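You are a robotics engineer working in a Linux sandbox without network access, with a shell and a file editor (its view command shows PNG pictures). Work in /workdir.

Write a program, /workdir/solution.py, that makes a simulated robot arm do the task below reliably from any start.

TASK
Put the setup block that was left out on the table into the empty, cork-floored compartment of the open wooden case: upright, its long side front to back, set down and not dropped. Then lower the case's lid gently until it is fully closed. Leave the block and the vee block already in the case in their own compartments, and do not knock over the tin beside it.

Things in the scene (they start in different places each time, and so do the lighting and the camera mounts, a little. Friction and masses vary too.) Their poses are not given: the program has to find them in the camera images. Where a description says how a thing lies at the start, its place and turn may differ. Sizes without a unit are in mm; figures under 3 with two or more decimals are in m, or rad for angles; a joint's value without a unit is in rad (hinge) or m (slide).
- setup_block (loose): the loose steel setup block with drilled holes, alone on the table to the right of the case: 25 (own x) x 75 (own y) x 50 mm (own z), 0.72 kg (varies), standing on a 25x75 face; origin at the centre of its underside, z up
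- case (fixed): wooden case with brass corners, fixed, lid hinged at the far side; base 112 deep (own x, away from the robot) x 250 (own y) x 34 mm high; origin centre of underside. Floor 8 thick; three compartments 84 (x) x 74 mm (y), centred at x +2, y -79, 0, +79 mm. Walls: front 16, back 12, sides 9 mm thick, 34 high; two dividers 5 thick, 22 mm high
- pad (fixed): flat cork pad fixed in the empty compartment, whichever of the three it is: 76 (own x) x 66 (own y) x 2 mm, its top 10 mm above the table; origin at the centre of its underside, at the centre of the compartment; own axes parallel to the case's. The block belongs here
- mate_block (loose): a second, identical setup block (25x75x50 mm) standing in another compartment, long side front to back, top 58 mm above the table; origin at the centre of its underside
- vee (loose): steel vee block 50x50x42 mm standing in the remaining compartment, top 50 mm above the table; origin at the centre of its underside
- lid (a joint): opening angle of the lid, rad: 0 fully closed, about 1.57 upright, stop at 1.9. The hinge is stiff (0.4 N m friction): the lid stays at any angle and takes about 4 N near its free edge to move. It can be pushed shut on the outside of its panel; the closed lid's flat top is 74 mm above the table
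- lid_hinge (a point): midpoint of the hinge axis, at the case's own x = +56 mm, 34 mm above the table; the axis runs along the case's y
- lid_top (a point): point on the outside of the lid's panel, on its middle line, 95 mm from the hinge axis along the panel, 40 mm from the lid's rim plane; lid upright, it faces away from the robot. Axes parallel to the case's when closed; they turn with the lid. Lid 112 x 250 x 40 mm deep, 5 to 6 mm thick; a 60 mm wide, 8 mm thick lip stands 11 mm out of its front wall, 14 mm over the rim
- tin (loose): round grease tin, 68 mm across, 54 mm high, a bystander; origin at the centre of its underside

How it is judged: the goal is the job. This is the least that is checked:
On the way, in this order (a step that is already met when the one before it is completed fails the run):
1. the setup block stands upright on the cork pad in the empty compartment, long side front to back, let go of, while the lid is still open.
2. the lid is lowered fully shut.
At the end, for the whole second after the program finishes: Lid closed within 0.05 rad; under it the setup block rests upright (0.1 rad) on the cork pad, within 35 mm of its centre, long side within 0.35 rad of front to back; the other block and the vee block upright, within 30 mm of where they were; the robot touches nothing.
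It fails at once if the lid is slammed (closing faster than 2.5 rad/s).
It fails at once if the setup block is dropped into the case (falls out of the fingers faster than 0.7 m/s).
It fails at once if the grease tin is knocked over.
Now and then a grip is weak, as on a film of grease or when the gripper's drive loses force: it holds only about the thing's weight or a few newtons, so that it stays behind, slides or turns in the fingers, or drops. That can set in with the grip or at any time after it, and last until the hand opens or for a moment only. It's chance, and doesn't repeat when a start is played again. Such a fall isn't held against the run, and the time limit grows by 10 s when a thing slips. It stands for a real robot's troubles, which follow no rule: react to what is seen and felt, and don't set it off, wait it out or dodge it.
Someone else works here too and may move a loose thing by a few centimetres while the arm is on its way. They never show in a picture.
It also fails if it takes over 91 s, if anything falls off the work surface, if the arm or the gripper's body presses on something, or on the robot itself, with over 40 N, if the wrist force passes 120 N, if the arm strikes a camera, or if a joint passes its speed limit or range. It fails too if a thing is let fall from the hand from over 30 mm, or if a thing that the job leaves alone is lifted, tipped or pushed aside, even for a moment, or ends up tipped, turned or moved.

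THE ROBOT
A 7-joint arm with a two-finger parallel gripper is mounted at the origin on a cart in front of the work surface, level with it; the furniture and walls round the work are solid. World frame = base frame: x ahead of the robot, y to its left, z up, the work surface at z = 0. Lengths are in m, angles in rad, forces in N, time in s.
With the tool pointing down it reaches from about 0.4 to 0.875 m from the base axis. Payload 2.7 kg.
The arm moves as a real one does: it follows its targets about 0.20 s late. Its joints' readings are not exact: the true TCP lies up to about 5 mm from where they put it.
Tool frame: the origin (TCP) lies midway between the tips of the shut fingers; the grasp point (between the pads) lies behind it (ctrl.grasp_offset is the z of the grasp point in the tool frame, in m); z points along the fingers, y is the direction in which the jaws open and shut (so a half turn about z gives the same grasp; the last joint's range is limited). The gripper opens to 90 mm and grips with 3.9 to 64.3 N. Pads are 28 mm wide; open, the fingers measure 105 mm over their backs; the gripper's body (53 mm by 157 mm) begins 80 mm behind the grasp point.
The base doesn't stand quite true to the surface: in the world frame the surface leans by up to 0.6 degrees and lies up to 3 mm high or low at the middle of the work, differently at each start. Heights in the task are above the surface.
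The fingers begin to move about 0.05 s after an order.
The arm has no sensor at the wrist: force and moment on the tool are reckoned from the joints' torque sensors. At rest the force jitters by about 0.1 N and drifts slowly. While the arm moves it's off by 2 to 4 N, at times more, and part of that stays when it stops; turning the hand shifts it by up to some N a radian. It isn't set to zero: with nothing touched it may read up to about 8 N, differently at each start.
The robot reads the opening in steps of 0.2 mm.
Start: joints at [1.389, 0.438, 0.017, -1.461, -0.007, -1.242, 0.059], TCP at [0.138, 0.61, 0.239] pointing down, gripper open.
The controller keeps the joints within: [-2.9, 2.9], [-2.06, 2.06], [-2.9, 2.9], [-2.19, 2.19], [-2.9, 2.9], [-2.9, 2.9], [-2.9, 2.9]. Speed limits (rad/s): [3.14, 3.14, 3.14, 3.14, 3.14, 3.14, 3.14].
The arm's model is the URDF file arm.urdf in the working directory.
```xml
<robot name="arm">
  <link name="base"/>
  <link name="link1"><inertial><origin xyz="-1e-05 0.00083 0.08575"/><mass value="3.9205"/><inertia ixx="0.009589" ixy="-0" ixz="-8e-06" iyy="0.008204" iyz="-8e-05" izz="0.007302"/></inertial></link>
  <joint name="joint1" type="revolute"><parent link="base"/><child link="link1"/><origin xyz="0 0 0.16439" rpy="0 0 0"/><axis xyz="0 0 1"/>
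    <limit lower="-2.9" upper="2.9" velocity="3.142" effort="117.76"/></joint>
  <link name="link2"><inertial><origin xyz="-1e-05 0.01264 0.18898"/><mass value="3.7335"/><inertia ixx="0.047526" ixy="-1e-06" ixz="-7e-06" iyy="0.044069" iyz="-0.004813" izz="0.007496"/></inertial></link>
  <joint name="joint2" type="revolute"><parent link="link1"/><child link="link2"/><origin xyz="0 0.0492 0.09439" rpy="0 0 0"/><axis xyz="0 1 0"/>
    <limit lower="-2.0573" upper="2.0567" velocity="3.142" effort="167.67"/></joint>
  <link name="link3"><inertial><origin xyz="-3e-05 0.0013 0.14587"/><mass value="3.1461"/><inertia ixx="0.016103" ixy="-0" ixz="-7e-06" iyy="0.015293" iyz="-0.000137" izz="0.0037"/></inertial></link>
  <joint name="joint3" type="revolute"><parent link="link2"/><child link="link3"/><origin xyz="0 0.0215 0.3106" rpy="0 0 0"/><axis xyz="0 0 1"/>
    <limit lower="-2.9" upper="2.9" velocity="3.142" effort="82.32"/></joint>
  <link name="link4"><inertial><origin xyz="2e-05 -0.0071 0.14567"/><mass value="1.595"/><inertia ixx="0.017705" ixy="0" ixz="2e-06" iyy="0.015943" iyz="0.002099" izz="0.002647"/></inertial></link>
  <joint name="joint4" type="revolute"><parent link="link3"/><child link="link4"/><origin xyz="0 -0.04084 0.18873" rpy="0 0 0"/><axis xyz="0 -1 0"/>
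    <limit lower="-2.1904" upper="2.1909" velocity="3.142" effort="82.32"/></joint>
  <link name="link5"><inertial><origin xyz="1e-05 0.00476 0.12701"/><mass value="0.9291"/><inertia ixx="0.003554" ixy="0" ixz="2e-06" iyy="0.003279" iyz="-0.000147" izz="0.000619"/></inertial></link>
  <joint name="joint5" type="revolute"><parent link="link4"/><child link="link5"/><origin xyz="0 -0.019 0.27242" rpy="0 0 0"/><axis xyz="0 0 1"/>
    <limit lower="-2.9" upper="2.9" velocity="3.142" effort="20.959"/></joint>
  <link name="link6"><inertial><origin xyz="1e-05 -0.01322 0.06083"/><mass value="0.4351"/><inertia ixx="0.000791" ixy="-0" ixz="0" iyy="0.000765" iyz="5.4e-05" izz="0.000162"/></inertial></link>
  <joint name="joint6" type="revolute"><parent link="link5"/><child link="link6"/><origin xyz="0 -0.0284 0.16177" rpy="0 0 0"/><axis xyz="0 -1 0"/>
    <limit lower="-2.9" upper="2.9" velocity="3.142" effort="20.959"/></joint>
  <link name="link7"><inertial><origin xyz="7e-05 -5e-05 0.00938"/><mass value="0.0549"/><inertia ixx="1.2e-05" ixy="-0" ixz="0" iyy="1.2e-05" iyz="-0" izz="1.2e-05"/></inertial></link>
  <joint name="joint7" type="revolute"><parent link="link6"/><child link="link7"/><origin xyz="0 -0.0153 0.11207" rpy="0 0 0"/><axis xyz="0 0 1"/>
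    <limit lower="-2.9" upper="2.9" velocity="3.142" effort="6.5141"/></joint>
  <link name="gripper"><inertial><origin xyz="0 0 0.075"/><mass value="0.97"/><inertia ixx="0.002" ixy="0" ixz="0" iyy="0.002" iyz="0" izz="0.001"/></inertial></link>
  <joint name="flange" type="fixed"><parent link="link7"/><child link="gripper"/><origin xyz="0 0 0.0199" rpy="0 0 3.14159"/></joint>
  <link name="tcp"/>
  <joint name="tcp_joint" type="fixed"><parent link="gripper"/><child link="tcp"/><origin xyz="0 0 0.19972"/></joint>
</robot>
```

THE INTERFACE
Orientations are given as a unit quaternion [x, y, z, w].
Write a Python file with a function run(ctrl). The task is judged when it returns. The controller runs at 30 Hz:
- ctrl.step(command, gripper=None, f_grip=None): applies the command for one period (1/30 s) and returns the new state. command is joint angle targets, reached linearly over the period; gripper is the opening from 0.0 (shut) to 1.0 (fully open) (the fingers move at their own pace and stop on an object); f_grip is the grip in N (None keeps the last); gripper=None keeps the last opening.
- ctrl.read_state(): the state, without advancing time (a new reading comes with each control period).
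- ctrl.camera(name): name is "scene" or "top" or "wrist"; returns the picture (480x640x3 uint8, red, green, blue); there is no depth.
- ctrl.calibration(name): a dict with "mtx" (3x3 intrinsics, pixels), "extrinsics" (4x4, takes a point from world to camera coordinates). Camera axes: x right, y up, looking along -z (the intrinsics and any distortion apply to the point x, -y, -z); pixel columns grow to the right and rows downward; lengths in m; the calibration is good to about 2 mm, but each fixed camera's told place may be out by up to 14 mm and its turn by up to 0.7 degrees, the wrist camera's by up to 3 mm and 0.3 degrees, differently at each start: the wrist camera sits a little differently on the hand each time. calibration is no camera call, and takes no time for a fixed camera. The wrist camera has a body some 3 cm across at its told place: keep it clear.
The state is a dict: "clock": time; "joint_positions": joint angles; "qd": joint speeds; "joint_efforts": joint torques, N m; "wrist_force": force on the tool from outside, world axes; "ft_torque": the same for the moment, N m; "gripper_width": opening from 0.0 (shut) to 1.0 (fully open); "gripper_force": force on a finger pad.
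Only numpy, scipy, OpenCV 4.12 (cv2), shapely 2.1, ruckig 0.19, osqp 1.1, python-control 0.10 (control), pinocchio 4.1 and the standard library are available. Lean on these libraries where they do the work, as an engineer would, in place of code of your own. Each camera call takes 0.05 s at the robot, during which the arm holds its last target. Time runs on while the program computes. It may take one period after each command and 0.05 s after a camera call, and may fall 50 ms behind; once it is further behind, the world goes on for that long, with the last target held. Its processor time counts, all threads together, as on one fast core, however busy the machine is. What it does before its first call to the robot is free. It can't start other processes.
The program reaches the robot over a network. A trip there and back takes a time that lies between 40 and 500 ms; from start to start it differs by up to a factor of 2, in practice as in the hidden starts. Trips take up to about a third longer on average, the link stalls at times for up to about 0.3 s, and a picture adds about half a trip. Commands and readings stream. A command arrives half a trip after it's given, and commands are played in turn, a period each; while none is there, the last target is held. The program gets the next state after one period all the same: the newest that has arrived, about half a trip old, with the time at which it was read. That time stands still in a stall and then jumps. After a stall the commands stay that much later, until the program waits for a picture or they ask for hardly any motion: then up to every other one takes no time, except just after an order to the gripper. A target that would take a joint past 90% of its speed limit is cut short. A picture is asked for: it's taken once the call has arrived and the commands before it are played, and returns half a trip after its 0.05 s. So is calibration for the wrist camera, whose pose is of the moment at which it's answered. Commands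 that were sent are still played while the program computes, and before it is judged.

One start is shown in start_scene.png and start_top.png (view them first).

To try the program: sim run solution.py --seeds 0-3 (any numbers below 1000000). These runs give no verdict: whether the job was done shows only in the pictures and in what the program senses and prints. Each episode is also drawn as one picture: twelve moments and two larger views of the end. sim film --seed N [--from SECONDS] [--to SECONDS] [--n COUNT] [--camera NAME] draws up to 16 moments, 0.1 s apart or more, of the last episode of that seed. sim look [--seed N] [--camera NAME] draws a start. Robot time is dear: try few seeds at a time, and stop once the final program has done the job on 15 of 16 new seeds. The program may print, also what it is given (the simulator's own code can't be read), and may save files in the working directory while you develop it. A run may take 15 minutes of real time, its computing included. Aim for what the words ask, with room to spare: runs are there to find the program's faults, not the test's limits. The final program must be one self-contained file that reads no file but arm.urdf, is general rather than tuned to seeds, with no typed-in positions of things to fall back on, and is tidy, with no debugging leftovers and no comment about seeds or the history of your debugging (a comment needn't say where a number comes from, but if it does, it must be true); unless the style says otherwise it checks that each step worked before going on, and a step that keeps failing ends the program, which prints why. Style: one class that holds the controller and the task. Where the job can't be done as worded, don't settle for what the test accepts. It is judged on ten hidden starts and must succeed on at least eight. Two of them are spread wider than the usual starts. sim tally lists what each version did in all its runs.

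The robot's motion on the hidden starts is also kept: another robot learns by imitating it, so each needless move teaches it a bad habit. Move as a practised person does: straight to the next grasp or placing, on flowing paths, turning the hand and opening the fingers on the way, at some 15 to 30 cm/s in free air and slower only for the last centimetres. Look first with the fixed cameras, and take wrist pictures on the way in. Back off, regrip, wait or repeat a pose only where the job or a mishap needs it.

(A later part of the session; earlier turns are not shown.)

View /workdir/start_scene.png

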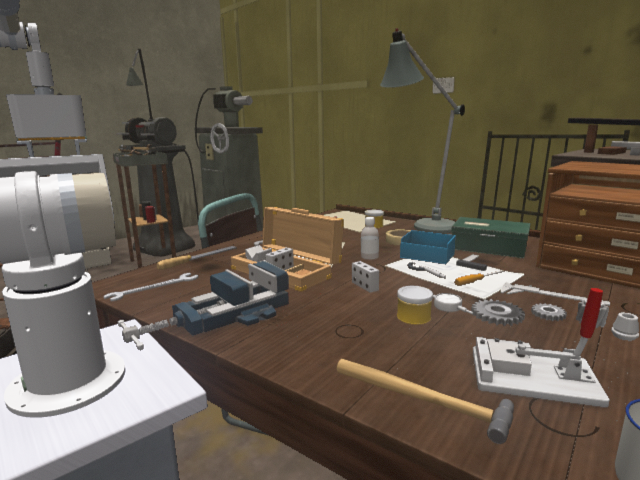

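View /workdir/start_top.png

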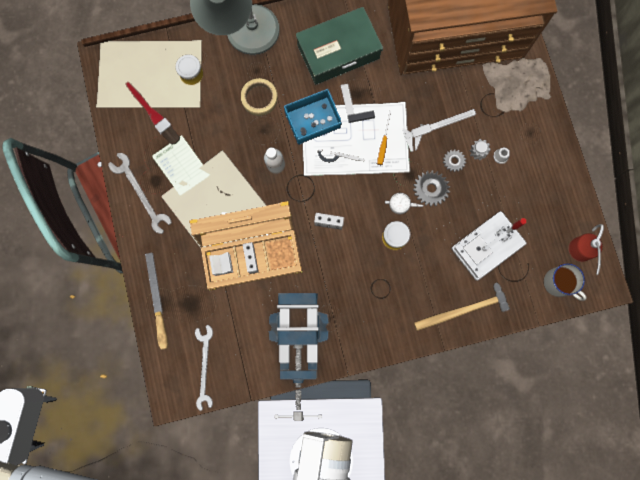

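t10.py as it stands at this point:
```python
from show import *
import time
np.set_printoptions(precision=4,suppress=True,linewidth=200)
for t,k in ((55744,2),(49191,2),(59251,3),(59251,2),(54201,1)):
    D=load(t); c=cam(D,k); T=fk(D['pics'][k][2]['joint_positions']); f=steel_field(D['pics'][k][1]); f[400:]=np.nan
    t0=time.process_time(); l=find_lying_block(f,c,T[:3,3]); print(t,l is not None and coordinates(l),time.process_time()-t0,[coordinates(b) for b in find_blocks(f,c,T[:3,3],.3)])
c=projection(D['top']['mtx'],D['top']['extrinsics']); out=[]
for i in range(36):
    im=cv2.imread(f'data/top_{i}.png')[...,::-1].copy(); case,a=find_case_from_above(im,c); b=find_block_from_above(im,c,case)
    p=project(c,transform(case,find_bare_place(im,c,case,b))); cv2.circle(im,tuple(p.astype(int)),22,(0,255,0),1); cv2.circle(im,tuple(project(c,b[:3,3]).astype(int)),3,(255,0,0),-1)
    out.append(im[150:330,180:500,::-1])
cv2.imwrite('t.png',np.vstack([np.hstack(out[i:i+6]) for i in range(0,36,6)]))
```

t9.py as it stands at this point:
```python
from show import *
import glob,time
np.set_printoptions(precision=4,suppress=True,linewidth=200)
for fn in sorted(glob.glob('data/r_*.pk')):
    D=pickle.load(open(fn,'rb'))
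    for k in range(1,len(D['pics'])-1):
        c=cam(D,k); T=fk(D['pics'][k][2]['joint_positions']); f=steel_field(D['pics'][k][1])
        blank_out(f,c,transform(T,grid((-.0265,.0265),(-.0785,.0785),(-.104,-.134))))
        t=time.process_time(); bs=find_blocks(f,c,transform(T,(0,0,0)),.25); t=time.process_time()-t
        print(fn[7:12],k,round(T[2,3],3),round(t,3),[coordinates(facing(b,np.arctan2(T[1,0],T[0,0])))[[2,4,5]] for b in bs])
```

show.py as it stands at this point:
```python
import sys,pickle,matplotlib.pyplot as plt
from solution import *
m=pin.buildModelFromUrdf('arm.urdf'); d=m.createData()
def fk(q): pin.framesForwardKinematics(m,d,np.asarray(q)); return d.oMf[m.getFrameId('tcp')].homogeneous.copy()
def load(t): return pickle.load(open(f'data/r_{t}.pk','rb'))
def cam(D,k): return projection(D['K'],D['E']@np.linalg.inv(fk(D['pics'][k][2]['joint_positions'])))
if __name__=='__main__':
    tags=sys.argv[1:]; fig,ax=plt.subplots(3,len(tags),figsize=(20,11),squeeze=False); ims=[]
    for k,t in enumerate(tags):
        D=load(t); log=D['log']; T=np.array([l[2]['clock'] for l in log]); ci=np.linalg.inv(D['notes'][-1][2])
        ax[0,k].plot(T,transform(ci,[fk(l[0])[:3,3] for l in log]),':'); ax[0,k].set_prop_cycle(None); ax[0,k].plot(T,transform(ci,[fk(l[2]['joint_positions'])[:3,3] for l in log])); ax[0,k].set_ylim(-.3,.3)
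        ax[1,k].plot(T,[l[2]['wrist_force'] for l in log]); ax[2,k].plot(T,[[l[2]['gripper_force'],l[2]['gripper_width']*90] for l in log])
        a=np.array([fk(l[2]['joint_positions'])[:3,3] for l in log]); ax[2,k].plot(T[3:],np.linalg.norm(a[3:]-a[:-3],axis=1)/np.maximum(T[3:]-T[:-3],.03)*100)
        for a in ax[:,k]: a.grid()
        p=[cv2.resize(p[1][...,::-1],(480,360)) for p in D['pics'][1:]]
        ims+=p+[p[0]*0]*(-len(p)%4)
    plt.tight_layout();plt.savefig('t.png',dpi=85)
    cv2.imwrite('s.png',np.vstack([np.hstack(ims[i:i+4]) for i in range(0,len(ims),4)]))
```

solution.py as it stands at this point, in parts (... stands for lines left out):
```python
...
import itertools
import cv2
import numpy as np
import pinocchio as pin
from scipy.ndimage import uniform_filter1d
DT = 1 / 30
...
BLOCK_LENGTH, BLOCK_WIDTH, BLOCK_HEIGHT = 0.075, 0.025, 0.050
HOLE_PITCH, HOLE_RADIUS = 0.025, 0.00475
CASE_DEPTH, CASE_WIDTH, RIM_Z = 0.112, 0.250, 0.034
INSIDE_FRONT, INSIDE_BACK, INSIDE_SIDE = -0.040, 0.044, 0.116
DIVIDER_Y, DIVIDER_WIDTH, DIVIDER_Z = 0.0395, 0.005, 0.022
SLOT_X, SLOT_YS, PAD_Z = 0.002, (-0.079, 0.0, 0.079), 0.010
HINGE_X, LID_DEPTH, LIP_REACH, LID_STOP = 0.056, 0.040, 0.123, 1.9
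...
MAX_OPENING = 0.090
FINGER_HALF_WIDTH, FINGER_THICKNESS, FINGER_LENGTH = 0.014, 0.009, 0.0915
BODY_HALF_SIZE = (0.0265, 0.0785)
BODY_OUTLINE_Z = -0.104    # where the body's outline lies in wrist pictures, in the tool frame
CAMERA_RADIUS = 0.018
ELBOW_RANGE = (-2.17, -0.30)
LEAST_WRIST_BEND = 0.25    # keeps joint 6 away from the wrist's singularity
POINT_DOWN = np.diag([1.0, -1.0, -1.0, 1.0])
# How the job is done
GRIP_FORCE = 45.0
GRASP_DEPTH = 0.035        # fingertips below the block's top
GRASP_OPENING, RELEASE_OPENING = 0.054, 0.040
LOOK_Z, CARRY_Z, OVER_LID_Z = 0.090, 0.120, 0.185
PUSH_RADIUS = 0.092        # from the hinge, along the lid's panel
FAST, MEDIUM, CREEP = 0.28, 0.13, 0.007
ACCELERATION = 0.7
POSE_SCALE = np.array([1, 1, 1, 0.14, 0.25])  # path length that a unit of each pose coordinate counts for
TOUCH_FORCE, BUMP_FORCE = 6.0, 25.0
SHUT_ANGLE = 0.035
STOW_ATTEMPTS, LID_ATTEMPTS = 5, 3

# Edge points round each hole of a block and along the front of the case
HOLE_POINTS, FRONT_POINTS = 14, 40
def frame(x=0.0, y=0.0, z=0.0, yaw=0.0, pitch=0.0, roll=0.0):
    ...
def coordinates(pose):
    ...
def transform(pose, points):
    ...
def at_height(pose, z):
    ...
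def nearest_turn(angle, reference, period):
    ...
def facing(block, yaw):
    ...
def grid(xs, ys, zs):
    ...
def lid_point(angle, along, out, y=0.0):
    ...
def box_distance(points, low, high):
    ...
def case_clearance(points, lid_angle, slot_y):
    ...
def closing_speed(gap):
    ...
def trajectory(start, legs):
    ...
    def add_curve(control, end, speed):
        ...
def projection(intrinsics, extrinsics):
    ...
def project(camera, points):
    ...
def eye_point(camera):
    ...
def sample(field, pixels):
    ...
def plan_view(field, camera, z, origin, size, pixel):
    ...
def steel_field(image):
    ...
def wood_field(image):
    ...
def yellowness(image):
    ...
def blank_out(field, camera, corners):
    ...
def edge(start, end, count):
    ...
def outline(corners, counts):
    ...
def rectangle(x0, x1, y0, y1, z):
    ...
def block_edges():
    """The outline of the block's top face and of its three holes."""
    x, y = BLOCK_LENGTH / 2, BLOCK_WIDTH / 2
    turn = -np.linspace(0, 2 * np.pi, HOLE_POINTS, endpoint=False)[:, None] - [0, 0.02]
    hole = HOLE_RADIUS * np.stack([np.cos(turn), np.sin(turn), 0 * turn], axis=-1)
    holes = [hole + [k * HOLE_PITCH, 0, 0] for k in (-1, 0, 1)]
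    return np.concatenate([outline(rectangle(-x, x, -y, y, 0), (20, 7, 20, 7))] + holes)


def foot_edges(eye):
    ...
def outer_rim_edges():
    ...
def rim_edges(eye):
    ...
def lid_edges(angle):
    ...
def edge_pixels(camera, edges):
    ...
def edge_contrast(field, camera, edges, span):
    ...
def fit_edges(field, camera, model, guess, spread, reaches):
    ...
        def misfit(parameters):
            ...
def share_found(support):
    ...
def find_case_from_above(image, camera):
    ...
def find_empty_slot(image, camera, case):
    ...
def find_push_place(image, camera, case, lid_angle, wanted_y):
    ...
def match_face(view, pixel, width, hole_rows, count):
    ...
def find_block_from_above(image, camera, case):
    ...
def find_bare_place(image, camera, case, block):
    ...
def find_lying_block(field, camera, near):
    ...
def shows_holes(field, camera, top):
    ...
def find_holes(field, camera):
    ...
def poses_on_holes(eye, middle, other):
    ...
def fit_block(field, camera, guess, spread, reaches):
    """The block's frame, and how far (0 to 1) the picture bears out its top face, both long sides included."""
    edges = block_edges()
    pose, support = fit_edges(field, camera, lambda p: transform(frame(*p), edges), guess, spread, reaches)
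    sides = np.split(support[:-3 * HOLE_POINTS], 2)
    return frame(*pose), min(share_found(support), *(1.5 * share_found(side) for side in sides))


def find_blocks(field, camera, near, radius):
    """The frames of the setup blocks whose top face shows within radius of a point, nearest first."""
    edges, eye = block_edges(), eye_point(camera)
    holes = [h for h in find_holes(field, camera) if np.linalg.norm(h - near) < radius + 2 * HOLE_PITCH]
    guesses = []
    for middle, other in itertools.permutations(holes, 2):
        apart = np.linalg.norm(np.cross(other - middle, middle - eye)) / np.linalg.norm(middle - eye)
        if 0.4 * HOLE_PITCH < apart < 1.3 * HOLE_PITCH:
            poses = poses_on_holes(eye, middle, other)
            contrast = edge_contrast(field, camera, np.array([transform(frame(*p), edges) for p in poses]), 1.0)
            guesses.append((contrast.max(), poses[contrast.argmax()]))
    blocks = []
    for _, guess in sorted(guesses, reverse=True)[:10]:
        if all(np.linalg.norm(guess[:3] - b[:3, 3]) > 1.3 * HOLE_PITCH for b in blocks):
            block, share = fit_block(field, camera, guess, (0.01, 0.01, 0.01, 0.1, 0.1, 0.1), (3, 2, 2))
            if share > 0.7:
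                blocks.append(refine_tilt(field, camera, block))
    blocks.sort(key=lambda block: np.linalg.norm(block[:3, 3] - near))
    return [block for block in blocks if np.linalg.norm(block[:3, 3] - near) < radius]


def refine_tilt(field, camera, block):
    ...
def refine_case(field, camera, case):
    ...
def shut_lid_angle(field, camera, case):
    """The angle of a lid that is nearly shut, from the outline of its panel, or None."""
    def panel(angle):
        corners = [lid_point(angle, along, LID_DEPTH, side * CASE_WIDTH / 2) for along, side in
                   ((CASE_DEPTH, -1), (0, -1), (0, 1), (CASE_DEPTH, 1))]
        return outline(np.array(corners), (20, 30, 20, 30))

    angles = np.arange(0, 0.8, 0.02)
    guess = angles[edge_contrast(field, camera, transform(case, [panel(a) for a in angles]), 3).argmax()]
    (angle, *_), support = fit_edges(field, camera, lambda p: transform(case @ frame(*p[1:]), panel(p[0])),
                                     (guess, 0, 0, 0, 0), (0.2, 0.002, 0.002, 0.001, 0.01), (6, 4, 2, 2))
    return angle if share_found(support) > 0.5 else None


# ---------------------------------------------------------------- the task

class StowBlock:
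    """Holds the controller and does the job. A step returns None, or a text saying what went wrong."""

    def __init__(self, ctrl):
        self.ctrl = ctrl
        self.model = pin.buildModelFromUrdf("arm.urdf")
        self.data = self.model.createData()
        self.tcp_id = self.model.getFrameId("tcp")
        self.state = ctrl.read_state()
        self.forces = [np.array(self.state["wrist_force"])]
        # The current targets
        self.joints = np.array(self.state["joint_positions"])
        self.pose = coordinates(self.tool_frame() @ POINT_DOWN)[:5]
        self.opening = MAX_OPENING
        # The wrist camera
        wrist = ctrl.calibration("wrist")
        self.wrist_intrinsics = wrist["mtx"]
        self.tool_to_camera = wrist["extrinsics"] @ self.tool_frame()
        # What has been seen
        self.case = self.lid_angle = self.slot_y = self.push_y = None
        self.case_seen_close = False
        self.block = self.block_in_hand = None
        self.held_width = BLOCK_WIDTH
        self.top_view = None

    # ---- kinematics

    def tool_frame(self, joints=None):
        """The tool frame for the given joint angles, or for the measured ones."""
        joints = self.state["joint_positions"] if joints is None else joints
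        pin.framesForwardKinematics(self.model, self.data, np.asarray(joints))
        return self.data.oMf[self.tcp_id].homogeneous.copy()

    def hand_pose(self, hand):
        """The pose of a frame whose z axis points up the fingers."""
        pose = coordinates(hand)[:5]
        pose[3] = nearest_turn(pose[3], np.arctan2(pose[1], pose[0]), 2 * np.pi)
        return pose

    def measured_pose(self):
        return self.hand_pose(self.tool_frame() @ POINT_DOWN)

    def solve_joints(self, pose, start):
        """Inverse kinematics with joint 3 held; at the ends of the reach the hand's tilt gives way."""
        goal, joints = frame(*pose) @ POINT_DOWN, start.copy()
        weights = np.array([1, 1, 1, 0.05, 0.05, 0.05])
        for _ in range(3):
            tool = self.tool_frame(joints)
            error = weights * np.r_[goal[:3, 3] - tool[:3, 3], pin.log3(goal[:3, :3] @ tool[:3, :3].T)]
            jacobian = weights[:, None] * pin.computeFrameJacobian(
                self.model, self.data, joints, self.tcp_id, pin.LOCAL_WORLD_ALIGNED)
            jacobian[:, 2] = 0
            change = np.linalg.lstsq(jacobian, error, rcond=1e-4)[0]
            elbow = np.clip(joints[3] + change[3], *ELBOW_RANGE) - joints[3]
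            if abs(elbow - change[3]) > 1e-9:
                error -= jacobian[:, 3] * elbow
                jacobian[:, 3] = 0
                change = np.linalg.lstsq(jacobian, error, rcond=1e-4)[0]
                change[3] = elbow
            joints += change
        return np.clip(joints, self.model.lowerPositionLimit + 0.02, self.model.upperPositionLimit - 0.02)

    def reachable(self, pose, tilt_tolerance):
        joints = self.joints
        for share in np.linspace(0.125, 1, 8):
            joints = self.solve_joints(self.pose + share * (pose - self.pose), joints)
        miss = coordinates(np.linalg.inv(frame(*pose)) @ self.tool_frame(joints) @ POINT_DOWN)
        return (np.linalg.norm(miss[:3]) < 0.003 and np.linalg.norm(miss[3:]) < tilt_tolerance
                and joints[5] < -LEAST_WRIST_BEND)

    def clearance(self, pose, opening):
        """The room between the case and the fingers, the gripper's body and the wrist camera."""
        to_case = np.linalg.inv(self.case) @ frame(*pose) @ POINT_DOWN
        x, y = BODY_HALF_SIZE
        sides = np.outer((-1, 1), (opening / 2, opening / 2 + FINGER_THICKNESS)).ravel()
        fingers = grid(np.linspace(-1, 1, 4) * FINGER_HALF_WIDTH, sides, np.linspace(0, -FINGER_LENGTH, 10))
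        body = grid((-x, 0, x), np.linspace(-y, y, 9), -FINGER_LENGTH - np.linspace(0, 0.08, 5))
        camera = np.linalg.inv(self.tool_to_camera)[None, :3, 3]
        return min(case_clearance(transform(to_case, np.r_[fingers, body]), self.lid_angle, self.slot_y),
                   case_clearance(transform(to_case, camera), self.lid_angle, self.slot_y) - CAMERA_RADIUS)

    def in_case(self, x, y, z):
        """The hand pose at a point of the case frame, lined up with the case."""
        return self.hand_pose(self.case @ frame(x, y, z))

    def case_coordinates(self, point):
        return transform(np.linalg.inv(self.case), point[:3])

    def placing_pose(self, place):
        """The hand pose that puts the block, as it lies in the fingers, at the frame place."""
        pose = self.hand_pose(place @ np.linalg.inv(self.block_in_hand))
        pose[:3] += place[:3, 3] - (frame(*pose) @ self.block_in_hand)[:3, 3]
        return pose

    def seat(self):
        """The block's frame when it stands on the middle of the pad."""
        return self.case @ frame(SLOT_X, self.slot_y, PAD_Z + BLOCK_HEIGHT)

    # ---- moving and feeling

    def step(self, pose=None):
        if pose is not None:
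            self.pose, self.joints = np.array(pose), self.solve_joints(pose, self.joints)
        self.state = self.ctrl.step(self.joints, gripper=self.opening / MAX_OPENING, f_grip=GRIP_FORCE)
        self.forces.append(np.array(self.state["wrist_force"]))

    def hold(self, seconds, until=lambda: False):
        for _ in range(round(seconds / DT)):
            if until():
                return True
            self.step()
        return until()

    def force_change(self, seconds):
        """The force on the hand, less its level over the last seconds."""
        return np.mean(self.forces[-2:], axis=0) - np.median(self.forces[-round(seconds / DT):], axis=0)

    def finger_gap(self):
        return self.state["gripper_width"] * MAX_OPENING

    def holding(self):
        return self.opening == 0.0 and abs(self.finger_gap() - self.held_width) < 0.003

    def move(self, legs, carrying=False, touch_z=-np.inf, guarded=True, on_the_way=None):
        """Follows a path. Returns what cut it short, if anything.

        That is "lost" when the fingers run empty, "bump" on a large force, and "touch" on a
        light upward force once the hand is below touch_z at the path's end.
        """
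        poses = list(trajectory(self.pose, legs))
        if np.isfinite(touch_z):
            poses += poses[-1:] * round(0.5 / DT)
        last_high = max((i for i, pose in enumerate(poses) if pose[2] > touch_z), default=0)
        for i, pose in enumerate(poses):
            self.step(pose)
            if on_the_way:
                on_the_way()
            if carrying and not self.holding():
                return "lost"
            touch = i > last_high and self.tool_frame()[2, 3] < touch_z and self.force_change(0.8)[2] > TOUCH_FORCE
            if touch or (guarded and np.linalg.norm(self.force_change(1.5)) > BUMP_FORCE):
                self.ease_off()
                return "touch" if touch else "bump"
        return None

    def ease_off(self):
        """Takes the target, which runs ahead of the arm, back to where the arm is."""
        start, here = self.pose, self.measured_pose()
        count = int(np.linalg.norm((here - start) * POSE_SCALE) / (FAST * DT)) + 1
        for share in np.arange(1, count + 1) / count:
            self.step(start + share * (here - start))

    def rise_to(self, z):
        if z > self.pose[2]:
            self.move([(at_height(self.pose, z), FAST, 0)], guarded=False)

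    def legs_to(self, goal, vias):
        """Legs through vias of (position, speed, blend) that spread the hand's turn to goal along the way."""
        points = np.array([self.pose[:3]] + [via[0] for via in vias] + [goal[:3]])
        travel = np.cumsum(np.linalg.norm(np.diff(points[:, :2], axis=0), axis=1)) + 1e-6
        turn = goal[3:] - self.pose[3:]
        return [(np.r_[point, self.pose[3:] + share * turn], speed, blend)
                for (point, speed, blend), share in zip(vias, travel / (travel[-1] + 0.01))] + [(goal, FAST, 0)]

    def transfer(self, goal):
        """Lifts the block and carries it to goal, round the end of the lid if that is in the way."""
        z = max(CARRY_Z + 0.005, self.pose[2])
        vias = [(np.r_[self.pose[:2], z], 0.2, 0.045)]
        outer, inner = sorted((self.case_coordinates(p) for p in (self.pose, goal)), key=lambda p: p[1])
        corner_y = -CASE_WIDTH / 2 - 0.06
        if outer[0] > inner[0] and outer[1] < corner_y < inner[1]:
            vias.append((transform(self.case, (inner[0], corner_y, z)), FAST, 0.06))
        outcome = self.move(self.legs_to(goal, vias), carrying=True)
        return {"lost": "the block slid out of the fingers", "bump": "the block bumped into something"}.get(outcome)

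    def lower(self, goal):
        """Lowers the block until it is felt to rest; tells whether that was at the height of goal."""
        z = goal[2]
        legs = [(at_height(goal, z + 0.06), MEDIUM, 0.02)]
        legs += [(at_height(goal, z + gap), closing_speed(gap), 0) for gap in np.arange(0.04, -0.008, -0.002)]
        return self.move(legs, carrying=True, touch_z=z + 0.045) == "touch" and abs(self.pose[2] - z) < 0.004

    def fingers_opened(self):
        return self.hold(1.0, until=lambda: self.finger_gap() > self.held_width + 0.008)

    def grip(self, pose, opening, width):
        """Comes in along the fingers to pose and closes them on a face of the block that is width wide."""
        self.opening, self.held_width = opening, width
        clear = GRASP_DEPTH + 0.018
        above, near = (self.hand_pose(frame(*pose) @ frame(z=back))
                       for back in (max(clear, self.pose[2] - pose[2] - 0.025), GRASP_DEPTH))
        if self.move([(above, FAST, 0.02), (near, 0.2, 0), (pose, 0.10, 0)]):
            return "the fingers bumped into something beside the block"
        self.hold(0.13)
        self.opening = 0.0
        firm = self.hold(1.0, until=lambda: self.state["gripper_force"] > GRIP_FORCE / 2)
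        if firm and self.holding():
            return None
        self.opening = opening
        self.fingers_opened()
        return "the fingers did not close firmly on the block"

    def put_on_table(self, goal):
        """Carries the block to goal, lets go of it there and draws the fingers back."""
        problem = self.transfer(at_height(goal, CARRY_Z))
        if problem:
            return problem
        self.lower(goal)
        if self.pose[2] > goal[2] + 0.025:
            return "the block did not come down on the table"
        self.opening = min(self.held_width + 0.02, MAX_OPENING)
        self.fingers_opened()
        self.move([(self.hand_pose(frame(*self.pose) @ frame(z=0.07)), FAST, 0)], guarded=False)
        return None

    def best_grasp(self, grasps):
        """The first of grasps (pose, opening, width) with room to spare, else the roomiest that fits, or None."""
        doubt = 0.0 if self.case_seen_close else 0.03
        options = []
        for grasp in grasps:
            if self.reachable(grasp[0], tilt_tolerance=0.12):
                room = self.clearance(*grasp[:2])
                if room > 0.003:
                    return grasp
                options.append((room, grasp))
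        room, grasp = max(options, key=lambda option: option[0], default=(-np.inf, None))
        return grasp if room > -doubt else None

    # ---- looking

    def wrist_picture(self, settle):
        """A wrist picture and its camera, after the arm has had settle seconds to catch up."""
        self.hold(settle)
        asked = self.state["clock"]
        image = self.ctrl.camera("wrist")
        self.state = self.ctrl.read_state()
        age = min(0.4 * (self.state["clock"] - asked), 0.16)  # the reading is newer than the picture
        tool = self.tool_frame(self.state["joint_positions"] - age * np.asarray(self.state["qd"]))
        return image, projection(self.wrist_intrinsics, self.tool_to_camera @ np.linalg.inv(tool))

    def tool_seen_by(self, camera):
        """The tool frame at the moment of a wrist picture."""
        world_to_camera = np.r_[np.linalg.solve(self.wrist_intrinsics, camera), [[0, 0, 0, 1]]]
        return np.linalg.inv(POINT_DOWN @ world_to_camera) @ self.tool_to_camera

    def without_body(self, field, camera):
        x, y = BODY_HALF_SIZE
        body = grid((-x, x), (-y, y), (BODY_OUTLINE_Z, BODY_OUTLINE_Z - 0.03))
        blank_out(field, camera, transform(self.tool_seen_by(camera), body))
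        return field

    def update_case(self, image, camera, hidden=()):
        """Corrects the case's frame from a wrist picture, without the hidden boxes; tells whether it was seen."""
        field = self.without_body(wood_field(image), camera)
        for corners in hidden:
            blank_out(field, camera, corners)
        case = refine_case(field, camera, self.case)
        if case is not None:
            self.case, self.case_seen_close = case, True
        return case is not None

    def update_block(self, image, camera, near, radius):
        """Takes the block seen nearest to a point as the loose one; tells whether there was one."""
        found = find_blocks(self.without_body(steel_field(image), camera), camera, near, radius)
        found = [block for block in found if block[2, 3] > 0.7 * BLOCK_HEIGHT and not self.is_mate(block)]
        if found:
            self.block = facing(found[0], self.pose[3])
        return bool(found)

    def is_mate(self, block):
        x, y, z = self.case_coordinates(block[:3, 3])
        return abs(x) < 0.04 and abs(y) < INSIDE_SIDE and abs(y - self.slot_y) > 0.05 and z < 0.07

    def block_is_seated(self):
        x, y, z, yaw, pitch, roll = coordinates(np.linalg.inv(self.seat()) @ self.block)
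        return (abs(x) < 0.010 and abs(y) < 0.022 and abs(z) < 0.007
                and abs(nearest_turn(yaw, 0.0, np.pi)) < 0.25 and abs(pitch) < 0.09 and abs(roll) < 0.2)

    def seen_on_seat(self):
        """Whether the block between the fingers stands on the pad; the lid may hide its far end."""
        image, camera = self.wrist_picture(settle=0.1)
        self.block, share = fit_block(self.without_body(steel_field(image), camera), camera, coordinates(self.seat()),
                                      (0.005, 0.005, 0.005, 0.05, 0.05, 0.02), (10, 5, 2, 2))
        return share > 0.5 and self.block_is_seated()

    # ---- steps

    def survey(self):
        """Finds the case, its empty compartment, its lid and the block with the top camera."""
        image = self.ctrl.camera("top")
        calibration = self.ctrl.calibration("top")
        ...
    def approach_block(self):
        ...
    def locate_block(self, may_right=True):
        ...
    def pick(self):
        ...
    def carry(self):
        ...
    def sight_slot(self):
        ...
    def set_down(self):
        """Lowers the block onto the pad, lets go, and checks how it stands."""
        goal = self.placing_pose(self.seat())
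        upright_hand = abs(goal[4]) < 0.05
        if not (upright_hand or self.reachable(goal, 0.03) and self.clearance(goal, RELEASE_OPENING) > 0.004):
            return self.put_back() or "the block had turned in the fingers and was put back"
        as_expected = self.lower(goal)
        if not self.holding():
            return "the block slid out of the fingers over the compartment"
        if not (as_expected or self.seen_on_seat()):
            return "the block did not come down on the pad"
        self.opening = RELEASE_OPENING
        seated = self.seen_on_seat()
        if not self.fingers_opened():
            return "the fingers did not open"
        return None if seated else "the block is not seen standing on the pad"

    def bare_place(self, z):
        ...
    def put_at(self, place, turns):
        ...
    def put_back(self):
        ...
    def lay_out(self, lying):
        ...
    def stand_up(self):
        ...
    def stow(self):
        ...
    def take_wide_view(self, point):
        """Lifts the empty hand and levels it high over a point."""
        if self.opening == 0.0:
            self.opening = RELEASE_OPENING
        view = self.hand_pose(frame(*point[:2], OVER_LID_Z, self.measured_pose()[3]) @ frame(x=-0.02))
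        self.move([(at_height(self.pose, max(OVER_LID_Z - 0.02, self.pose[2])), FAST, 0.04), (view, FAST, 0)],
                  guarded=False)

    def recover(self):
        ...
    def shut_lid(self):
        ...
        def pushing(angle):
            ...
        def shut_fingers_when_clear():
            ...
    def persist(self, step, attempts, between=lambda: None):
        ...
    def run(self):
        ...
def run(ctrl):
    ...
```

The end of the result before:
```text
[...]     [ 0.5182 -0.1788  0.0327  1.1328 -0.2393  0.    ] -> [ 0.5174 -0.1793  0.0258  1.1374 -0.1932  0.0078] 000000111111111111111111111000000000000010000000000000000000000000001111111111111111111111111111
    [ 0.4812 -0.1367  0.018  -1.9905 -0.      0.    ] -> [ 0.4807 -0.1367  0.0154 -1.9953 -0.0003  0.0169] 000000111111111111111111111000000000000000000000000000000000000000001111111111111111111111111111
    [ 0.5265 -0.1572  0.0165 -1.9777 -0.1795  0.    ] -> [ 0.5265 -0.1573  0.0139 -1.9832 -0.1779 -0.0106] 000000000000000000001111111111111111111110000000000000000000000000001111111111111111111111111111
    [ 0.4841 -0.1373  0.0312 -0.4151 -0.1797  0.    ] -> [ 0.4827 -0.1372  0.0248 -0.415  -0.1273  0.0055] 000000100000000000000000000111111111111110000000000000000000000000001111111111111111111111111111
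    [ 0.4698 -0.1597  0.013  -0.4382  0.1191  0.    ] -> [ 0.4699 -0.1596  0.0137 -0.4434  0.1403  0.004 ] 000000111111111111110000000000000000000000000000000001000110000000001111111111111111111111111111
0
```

```bash
cd /workdir; python - <<'E'
exec(open('ed.py').read())
R('''and how far (0 to 1) the picture bears out its top face, both long sides included."""''','''and the share of its top face's edges that the picture bears out."""''')
R('''    sides = np.split(support[:-3 * HOLE_POINTS], 2)
    return frame(*pose), min(share_found(support), *(1.5 * share_found(side) for side in sides))''','''    return frame(*pose), min(share_found(support), 1.2 * share_found(support[:-3 * HOLE_POINTS]))''')
R("(20, 7, 20, 7))] + holes","(18, 10, 18, 10))] + holes")
R('''            if share > 0.7:
                blocks''','''            if share > 0.7 and not has_second_row(camera, block, holes):
                blocks''')
R('''def find_blocks(''','''def has_second_row(camera, block, holes):
    """Whether more holes lie beside those of a supposed top face, as they do on the broad face."""
    beside = project(camera, transform(block, HOLE_PITCH * grid((-1, 0, 1), (-1, 1), [0])))
    misses = np.linalg.norm(beside[:, None] - project(camera, holes), axis=2)
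    return (misses.min(axis=1) < 6).sum() >= 2


def find_blocks(''')
save()
E
OMP_NUM_THREADS=1 python t10.py; OMP_NUM_THREADS=1 python t9.py | awk '{print $1,$2,$3,gsub(/array/,"")}' | xargs
python mkdev.py drop.txt; for s in 11 14; do sim run dev.py --seeds $s | grep -v "survey\|approach_b\|pick: None"; done
```

```text
55744 [ 0.4993 -0.1583  0.019   2.7186 -0.      0.    ] 0.09284365600000011 []
49191 [ 0.5185 -0.0245  0.022   0.5201 -0.      0.    ] 0.08830765299999999 [array([ 0.5115,  0.0865,  0.0527, -2.9543, -0.0391,  0.0541])]
59251 False 0.09172750799999996 [array([ 0.4538, -0.0282,  0.0471,  0.6939,  0.0144,  0.0013])]
59251 False 0.09182244699999997 []
54201 False 0.10098363200000016 [array([ 0.4984, -0.0962,  0.0427, -0.2832, -0.0032,  0.0019])]
49191 1 0.091 1 51636 1 0.091 1 51636 2 0.12 2 51636 3 0.024 1 51962 1 0.091 1 51962 2 0.121 2 51962 3 0.023 2 52899 1 0.091 1 52899 2 0.12 2 52899 3 0.019 2 54201 1 0.091 1 54201 2 0.12 2 54201 3 0.019 1 54393 1 0.091 1 54393 2 0.12 2 54393 3 0.022 1 54845 1 0.091 1 54845 2 0.121 2 54845 3 0.02 2 55744 1 0.091 1 55913 1 0.091 1 55913 2 0.121 2 55913 3 0.019 2 56257 1 0.091 1 56257 2 0.121 2 56257 3 0.121 2 56362 1 0.091 1 56362 2 0.12 2 57483 1 0.091 1 57483 2 0.12 2 57483 3 0.032 2 57483 4 0.041 2 59119 1 0.091 1 59119 2 0.12 2 59119 3 0.02 1 59251 1 0.091 1 59251 2 0.12 0 59251 3 0.184 1 59251 4 0.12 2 59251 5 0.02 2 60231 1 0.091 1 60231 2 0.12 2 60231 3 0.021 1
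seed 11: ran (34.37 s, 0.17 s of it while the program computed)
  peaks (forces smoothed over 0.04 s; joint_speed as a share of its limit): {'wrist_N': 23.41, 'joint_speed': 0.89}
  printed:
    drop at 25
    5.1 locate_block: None | blk [ 0.0777 -0.3901  0.0417  1.5394  0.0046  0.0267]
    9.4 carry: None | blk [ 0.0777 -0.3901  0.0417  1.5394  0.0046  0.0267]
    10.0 sight_slot: None | blk [-0.0215 -0.0859  0.1541  0.0016  0.3506  0.0693]
    12.4 set_down: the block did not come down on the pad | blk [ 0.0063 -0.0757  0.0641  0.0348  0.2204 -0.0013]
    Try 1 failed: the block did not come down on the pad
    12.4 recover: None | blk [ 0.0063 -0.0757  0.0641  0.0348  0.2204 -0.0013]
    13.7 carry: None | blk [ 0.0063 -0.0757  0.0641  0.0348  0.2204 -0.0013]
    14.3 sight_slot: None | blk [ 0.0017 -0.0752  0.1433  0.0029  0.7074  0.0274]
    16.2 put_back: the block slid out of the fingers | blk [-0.0125 -0.3725  0.05    1.3865 -0.      0.    ]
    16.2 set_down: the block slid out of the fingers | blk [-0.0125 -0.3725  0.05    1.3865 -0.      0.    ]
    Try 2 failed: the block slid out of the fingers
    17.6 recover: None | blk [-0.0123 -0.2975  0.0602  0.2367 -0.      0.    ]
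    18.3 locate_block: None | blk [-0.04   -0.3822  0.0538  1.2113  0.0103 -0.0088]
    23.1 carry: None | blk [-0.04   -0.3822  0.0538  1.2113  0.0103 -0.0088]
    23.7 sight_slot: None | blk [-0.0094 -0.0855  0.1533  0.0025  0.0057  0.0261]
    26.7 set_down: None | blk [ 0.0025 -0.0784  0.0607  0.      0.0211  0.0015]
    33.0 shut_lid: None | angle -0.005
    Done: the block is on the pad and the lid is shut
    tag 55744 case [ 0.578   0.1476 -0.0088 -0.2386] lid -0.005015136343602183 slot -0.079 push -0.039999999999999994
seed 11 drawn, picture: /workdir/pics/film_26_11.png
1 run
seed 14: ran (46.61 s, 0.3 s of it while the program computed)
  peaks (forces smoothed over 0.04 s; joint_speed as a share of its limit): {'wrist_N': 22.57, 'joint_speed': 0.63}
  printed:
    drop at 45
    4.7 locate_block: None | blk [ 0.0801 -0.318   0.0459  1.5351  0.0025  0.0165]
    8.3 carry: the block slid out of the fingers | blk [ 0.0801 -0.318   0.0459  1.5351  0.0025  0.0165]
    Try 1 failed: the block slid out of the fingers
    9.5 recover: None | blk [-0.0057 -0.1565  0.05   -0.1865  0.      0.    ]
    17.7 lay_out: None | blk [-0.0525 -0.3025  0.0265  2.6787 -0.      0.    ]
    27.5 stand_up: None | blk [-0.0526 -0.3023  0.0514  2.6803 -0.      0.    ]
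    29.9 locate_block: None | blk [-0.0539 -0.3037  0.0516 -0.4492  0.0005  0.0427]
    29.9 locate_block: None | blk [-0.0539 -0.3037  0.0516 -0.4492  0.0005  0.0427]
    35.3 carry: None | blk [-0.0539 -0.3037  0.0516 -0.4492  0.0005  0.0427]
    35.8 sight_slot: None | blk [-0.0149  0.075   0.1551 -0.0024 -0.0013 -0.    ]
    38.9 set_down: None | blk [ 0.0021  0.0793  0.0596 -0.0006  0.0223 -0.0004]
    45.2 shut_lid: None | angle -0.008
    Done: the block is on the pad and the lid is shut
    tag 49191 case [ 0.4965  0.1667 -0.0048  0.1838] lid -0.008033880833955311 slot 0.079 push 0.04000000000000001
seed 14 drawn, picture: /workdir/pics/film_27_14.png
1 run
```

```bash
cd /workdir; python show.py 55744 49191; python - <<'E'
from show import *
for t in (55744,49191):
    L=load(t)['log']; qd=np.array([l[2]['qd'] for l in L]); i,j=np.unravel_index(abs(qd).argmax(),qd.shape); print(L[i][2]['clock'],j,qd[i].round(2),L[i][0].round(2))
E
```

View /workdir/s.png

View /workdir/pics/film_27_14.png

```text
15.925 6 [-0.99  0.13  0.    0.05  1.14 -0.59 -2.8 ] [-0.69  0.44  0.02 -1.9   0.74 -1.02 -2.13]
30.9333 6 [ 0.05  0.03  0.   -0.04  0.    0.07  1.99] [-0.23  0.32  0.02 -1.85 -0.01 -0.98 -0.05]
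```

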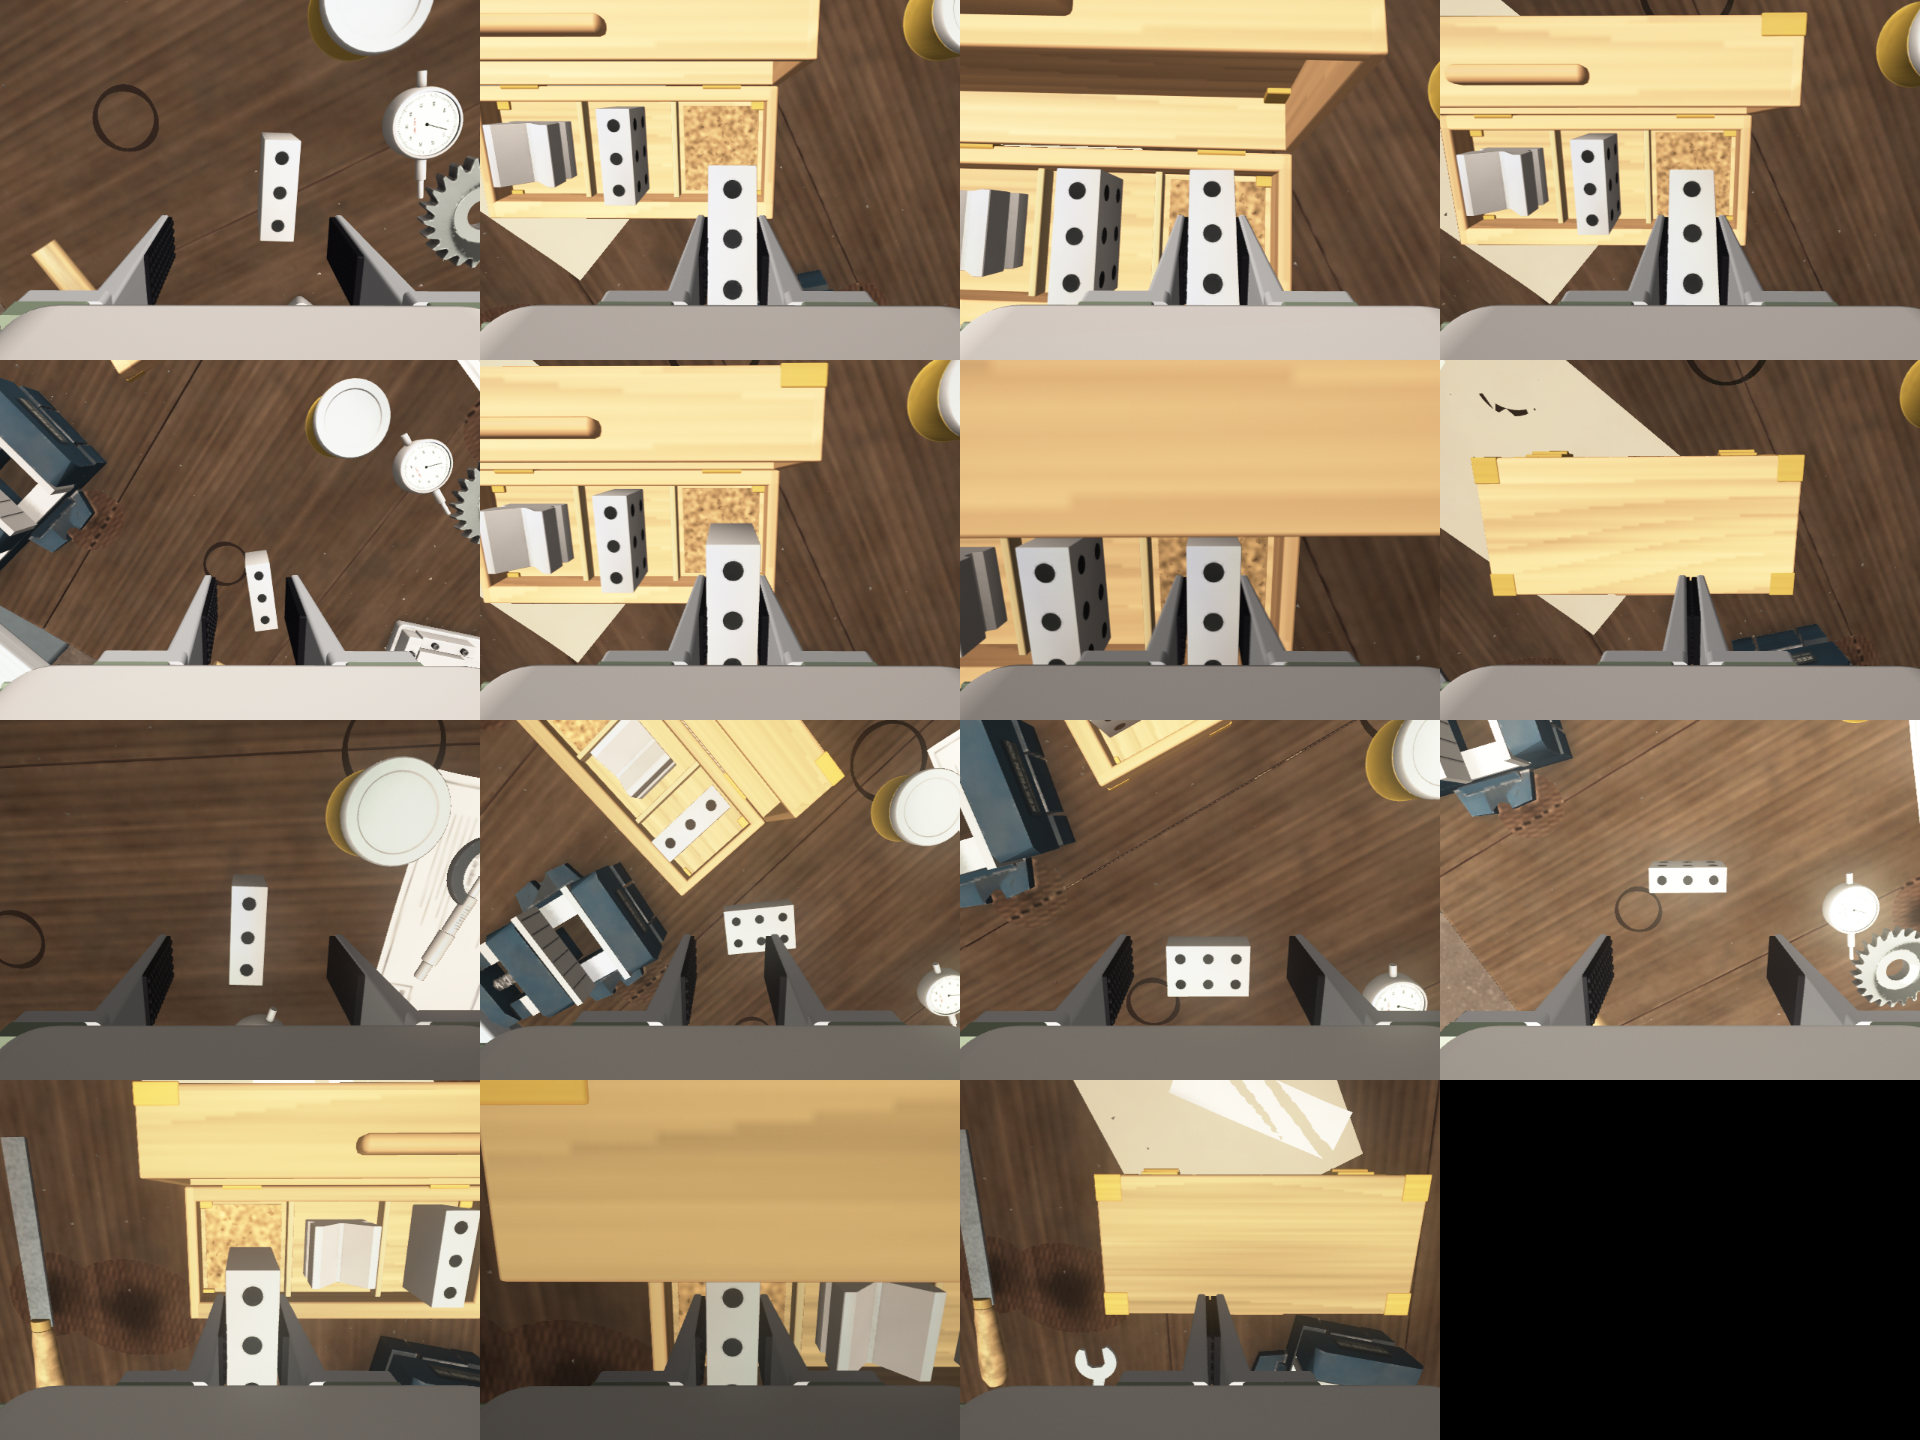

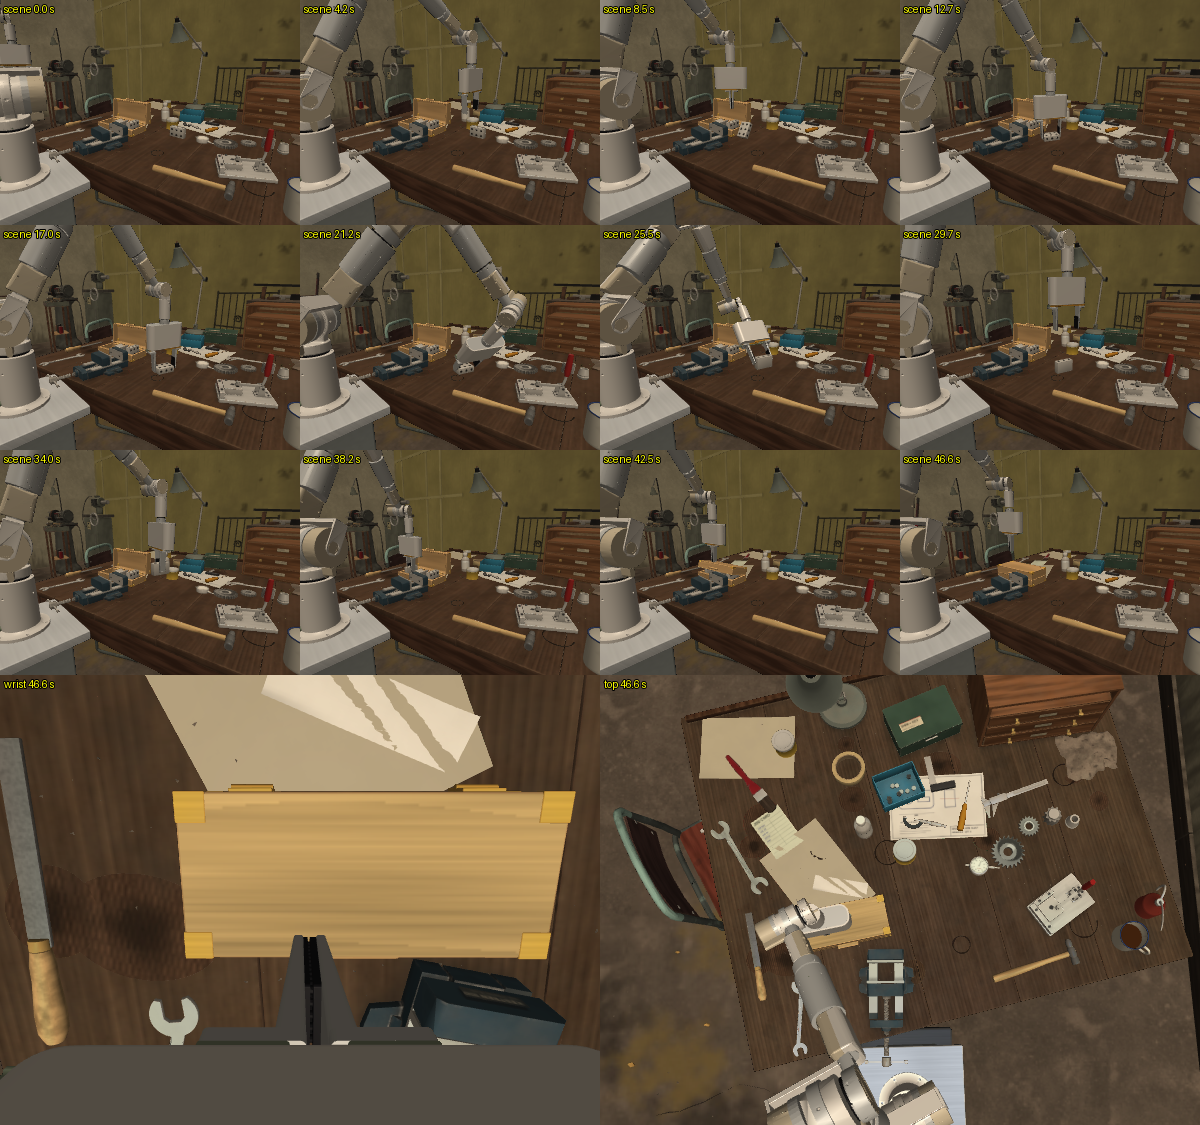

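```bash
cd /workdir; python - <<'E'
from show import *
for t,tt in ((54393,3.7),(54201,3.5),(59119,4.8),(59251,4.1),(57483,4.0)):
    D=load(t); L=D['log']; T=np.array([l[2]['clock'] for l in L]); p=fk(L[np.searchsorted(T,tt)][2]['joint_positions'])[:3,3]; b=[n[3] for n in D['notes'] if n[0]=='locate_block'][0][:3,3]
    print(t,(p-b).round(3),np.linalg.norm(p-b).round(3),D['pics'][1][2]['clock'])
exec(open('ed.py').read())
between("    def step(self","    def hold(",'''    def step(self, pose=None):
        """Commands a pose, or the last one again, in as many periods as the joints' speed allows."""
        start = self.joints
        if pose is not None:
            self.pose, self.joints = np.array(pose), self.solve_joints(pose, start)
        periods = int(np.abs(self.joints - start).max() / (JOINT_SPEED * DT)) + 1
        for joints in np.linspace(start, self.joints, periods + 1)[1:]:
            self.state = self.ctrl.step(joints, gripper=self.opening / MAX_OPENING, f_grip=GRIP_FORCE)
            self.forces.append(np.array(self.state["wrist_force"]))

''')
R("ACCELERATION = 0.7","ACCELERATION, JOINT_SPEED = 0.7, 2.2")
R("0.14, 0.25])","0.17, 0.25])")
between("    def seen_on_seat","    # ---- steps",'''    def seen_in_slot(self):
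        """Whether the block between the fingers is down in the compartment; the lid may hide its far end."""
        image, camera = self.wrist_picture(settle=0.1)
        self.block, share = fit_block(self.without_body(steel_field(image), camera), camera, coordinates(self.seat()),
                                      (0.005, 0.005, 0.005, 0.05, 0.05, 0.02), (10, 5, 2, 2))
        return share > 0.5 and abs(self.block[2, 3] - self.seat()[2, 3]) < 0.010

''')
R("as_expected or self.seen_on_seat()","as_expected or self.seen_in_slot()")
R("seated = self.seen_on_seat()","seated = self.seen_in_slot() and self.block_is_seated()")
R('''        if self.opening == 0.0:
            self.opening = RELEASE_OPENING
        view =''','''        def open_fingers_when_clear():
            if self.measured_pose()[2] > LOOK_Z:
                self.opening = MAX_OPENING

        self.opening = max(self.opening, RELEASE_OPENING)
        view =''')
R('''(view, FAST, 0)],
                  guarded=False)''','''(view, FAST, 0)],
                  guarded=False, on_the_way=open_fingers_when_clear)''')
save()
E
sed -i 's/WHEN=.*/WHEN=[0,12,85,105]/' drop.txt; sed -i "s/else: k\['f_grip'\]=3.9/else: k['f_grip']=3.9/" drop.txt
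python mkdev.py drop.txt; sim run dev.py --seeds 15-19 | grep -v "survey\|approach_b\|pick: None\|drawn"
```

```text
54393 [-0.038  0.129  0.113] 0.175 4.5167
54201 [-0.067  0.186  0.168] 0.259 4.9
59119 [-0.022  0.093  0.097] 0.136 5.6917
59251 [0.015 0.113 0.094] 0.148 4.9
57483 [-0.053  0.211  0.149] 0.264 5.1083
seed 15: ran (21.37 s, 0.07 s of it while the program computed)
  peaks (forces smoothed over 0.04 s; joint_speed as a share of its limit): {'wrist_N': 23.21, 'joint_speed': 0.17}
  printed:
    drop at 105
    5.2 locate_block: None | blk [ 0.1502 -0.3699  0.0432 -1.3457  0.0063  0.011 ]
    10.0 carry: None | blk [ 0.1502 -0.3699  0.0432 -1.3457  0.0063  0.011 ]
    10.6 sight_slot: None | blk [-0.0141  0.0844  0.1608 -0.015   0.0175  0.002 ]
    13.5 set_down: None | blk [0.003  0.0795 0.0622 0.0022 0.0231 0.0018]
    20.0 shut_lid: None | angle 0.006
    Done: the block is on the pad and the lid is shut
    tag 53360 case [ 0.5374  0.2511 -0.0043 -0.2185] lid 0.005777042336220993 slot 0.079 push 0.04000000000000001
seed 16: ran (25.62 s, 0.07 s of it while the program computed)
  peaks (forces smoothed over 0.04 s; joint_speed as a share of its limit): {'wrist_N': 27.04, 'joint_speed': 0.38}; upsets: ['setup_block was moved 20 mm at 4.1 s']
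  printed:
    drop at 0
    5.3 locate_block: None | blk [ 0.0305 -0.3347  0.0509  0.9026  0.0009  0.0146]
    8.0 carry: the block slid out of the fingers | blk [ 0.0305 -0.3347  0.0509  0.9026  0.0009  0.0146]
    Try 1 failed: the block slid out of the fingers
    8.9 recover: None | blk [ 0.0264 -0.3335  0.05    0.0799 -0.      0.    ]
    9.6 locate_block: None | blk [ 0.0225 -0.3357  0.0507  0.9021  0.0219  0.0041]
    14.1 carry: None | blk [ 0.0225 -0.3357  0.0507  0.9021  0.0219  0.0041]
    14.6 sight_slot: None | blk [-0.0159 -0.0149  0.158  -0.0007  0.01    0.017 ]
    17.6 set_down: None | blk [ 0.0023  0.0001  0.0601  0.0006  0.0255 -0.0006]
    24.2 shut_lid: None | angle 0.007
    Done: the block is on the pad and the lid is shut
    tag 50236 case [ 0.5115  0.0368 -0.0002 -0.0767] lid 0.007071350528482857 slot 0.0 push 0.0
seed 17: ran (22.02 s, 0.07 s of it while the program computed)
  peaks (forces smoothed over 0.04 s; joint_speed as a share of its limit): {'wrist_N': 31.17, 'joint_speed': 0.23}
  printed:
    drop at 85
    5.5 locate_block: None | blk [ 0.0048 -0.3491  0.0461 -0.5148 -0.0049  0.0247]
    9.6 carry: None | blk [ 0.0048 -0.3491  0.0461 -0.5148 -0.0049  0.0247]
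    10.2 sight_slot: None | blk [-0.0313 -0.0702  0.1565 -0.0171  0.0129  0.0178]
    13.5 set_down: None | blk [ 0.002  -0.0792  0.0599  0.0013  0.0239  0.0011]
    20.6 shut_lid: None | angle 0.012
    Done: the block is on the pad and the lid is shut
    tag 58513 case [ 0.6033  0.0989 -0.0016 -0.0633] lid 0.012460140863007986 slot -0.079 push -0.049999999999999996
seed 18: ran (20.93 s, 0.07 s of it while the program computed)
  peaks (forces smoothed over 0.04 s; joint_speed as a share of its limit): {'wrist_N': 21.57, 'joint_speed': 0.24}; upsets: ['setup_block was moved 35 mm at 4.4 s']
  printed:
    drop at 12
    5.2 locate_block: None | blk [ 0.0272 -0.4382  0.0487 -0.8318 -0.0055 -0.0129]
    9.5 carry: None | blk [ 0.0272 -0.4382  0.0487 -0.8318 -0.0055 -0.0129]
    10.0 sight_slot: None | blk [-0.0147 -0.0674  0.1553 -0.0133  0.0034  0.0173]
    13.0 set_down: None | blk [ 0.0015 -0.0791  0.0596  0.0004  0.0094  0.0013]
    19.6 shut_lid: None | angle -0.015
    Done: the block is on the pad and the lid is shut
    tag 59000 case [ 0.5857  0.2158 -0.0001 -0.2054] lid -0.014947235531762467 slot -0.079 push -0.03
seed 19: ran (22.88 s, 0.12 s of it while the program computed)
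  peaks (forces smoothed over 0.04 s; joint_speed as a share of its limit): {'wrist_N': 25.86, 'joint_speed': 0.4}
  printed:
    drop at 0
    5.6 locate_block: None | blk [ 0.0789 -0.5172  0.042   1.6084 -0.0053  0.0074]
    10.6 carry: None | blk [ 0.0789 -0.5172  0.042   1.6084 -0.0053  0.0074]
    11.3 sight_slot: None | blk [ 0.005   0.0145  0.1557  0.0052  0.2248 -0.0097]
    14.8 set_down: None | blk [ 0.0032  0.0007  0.0608 -0.0005  0.0207 -0.0002]
    21.4 shut_lid: None | angle -0.008
    Done: the block is on the pad and the lid is shut
    tag 54368 case [ 0.5367  0.2247 -0.004  -0.2215] lid -0.007524220262921417 slot 0.0 push 0.0
5 run
```

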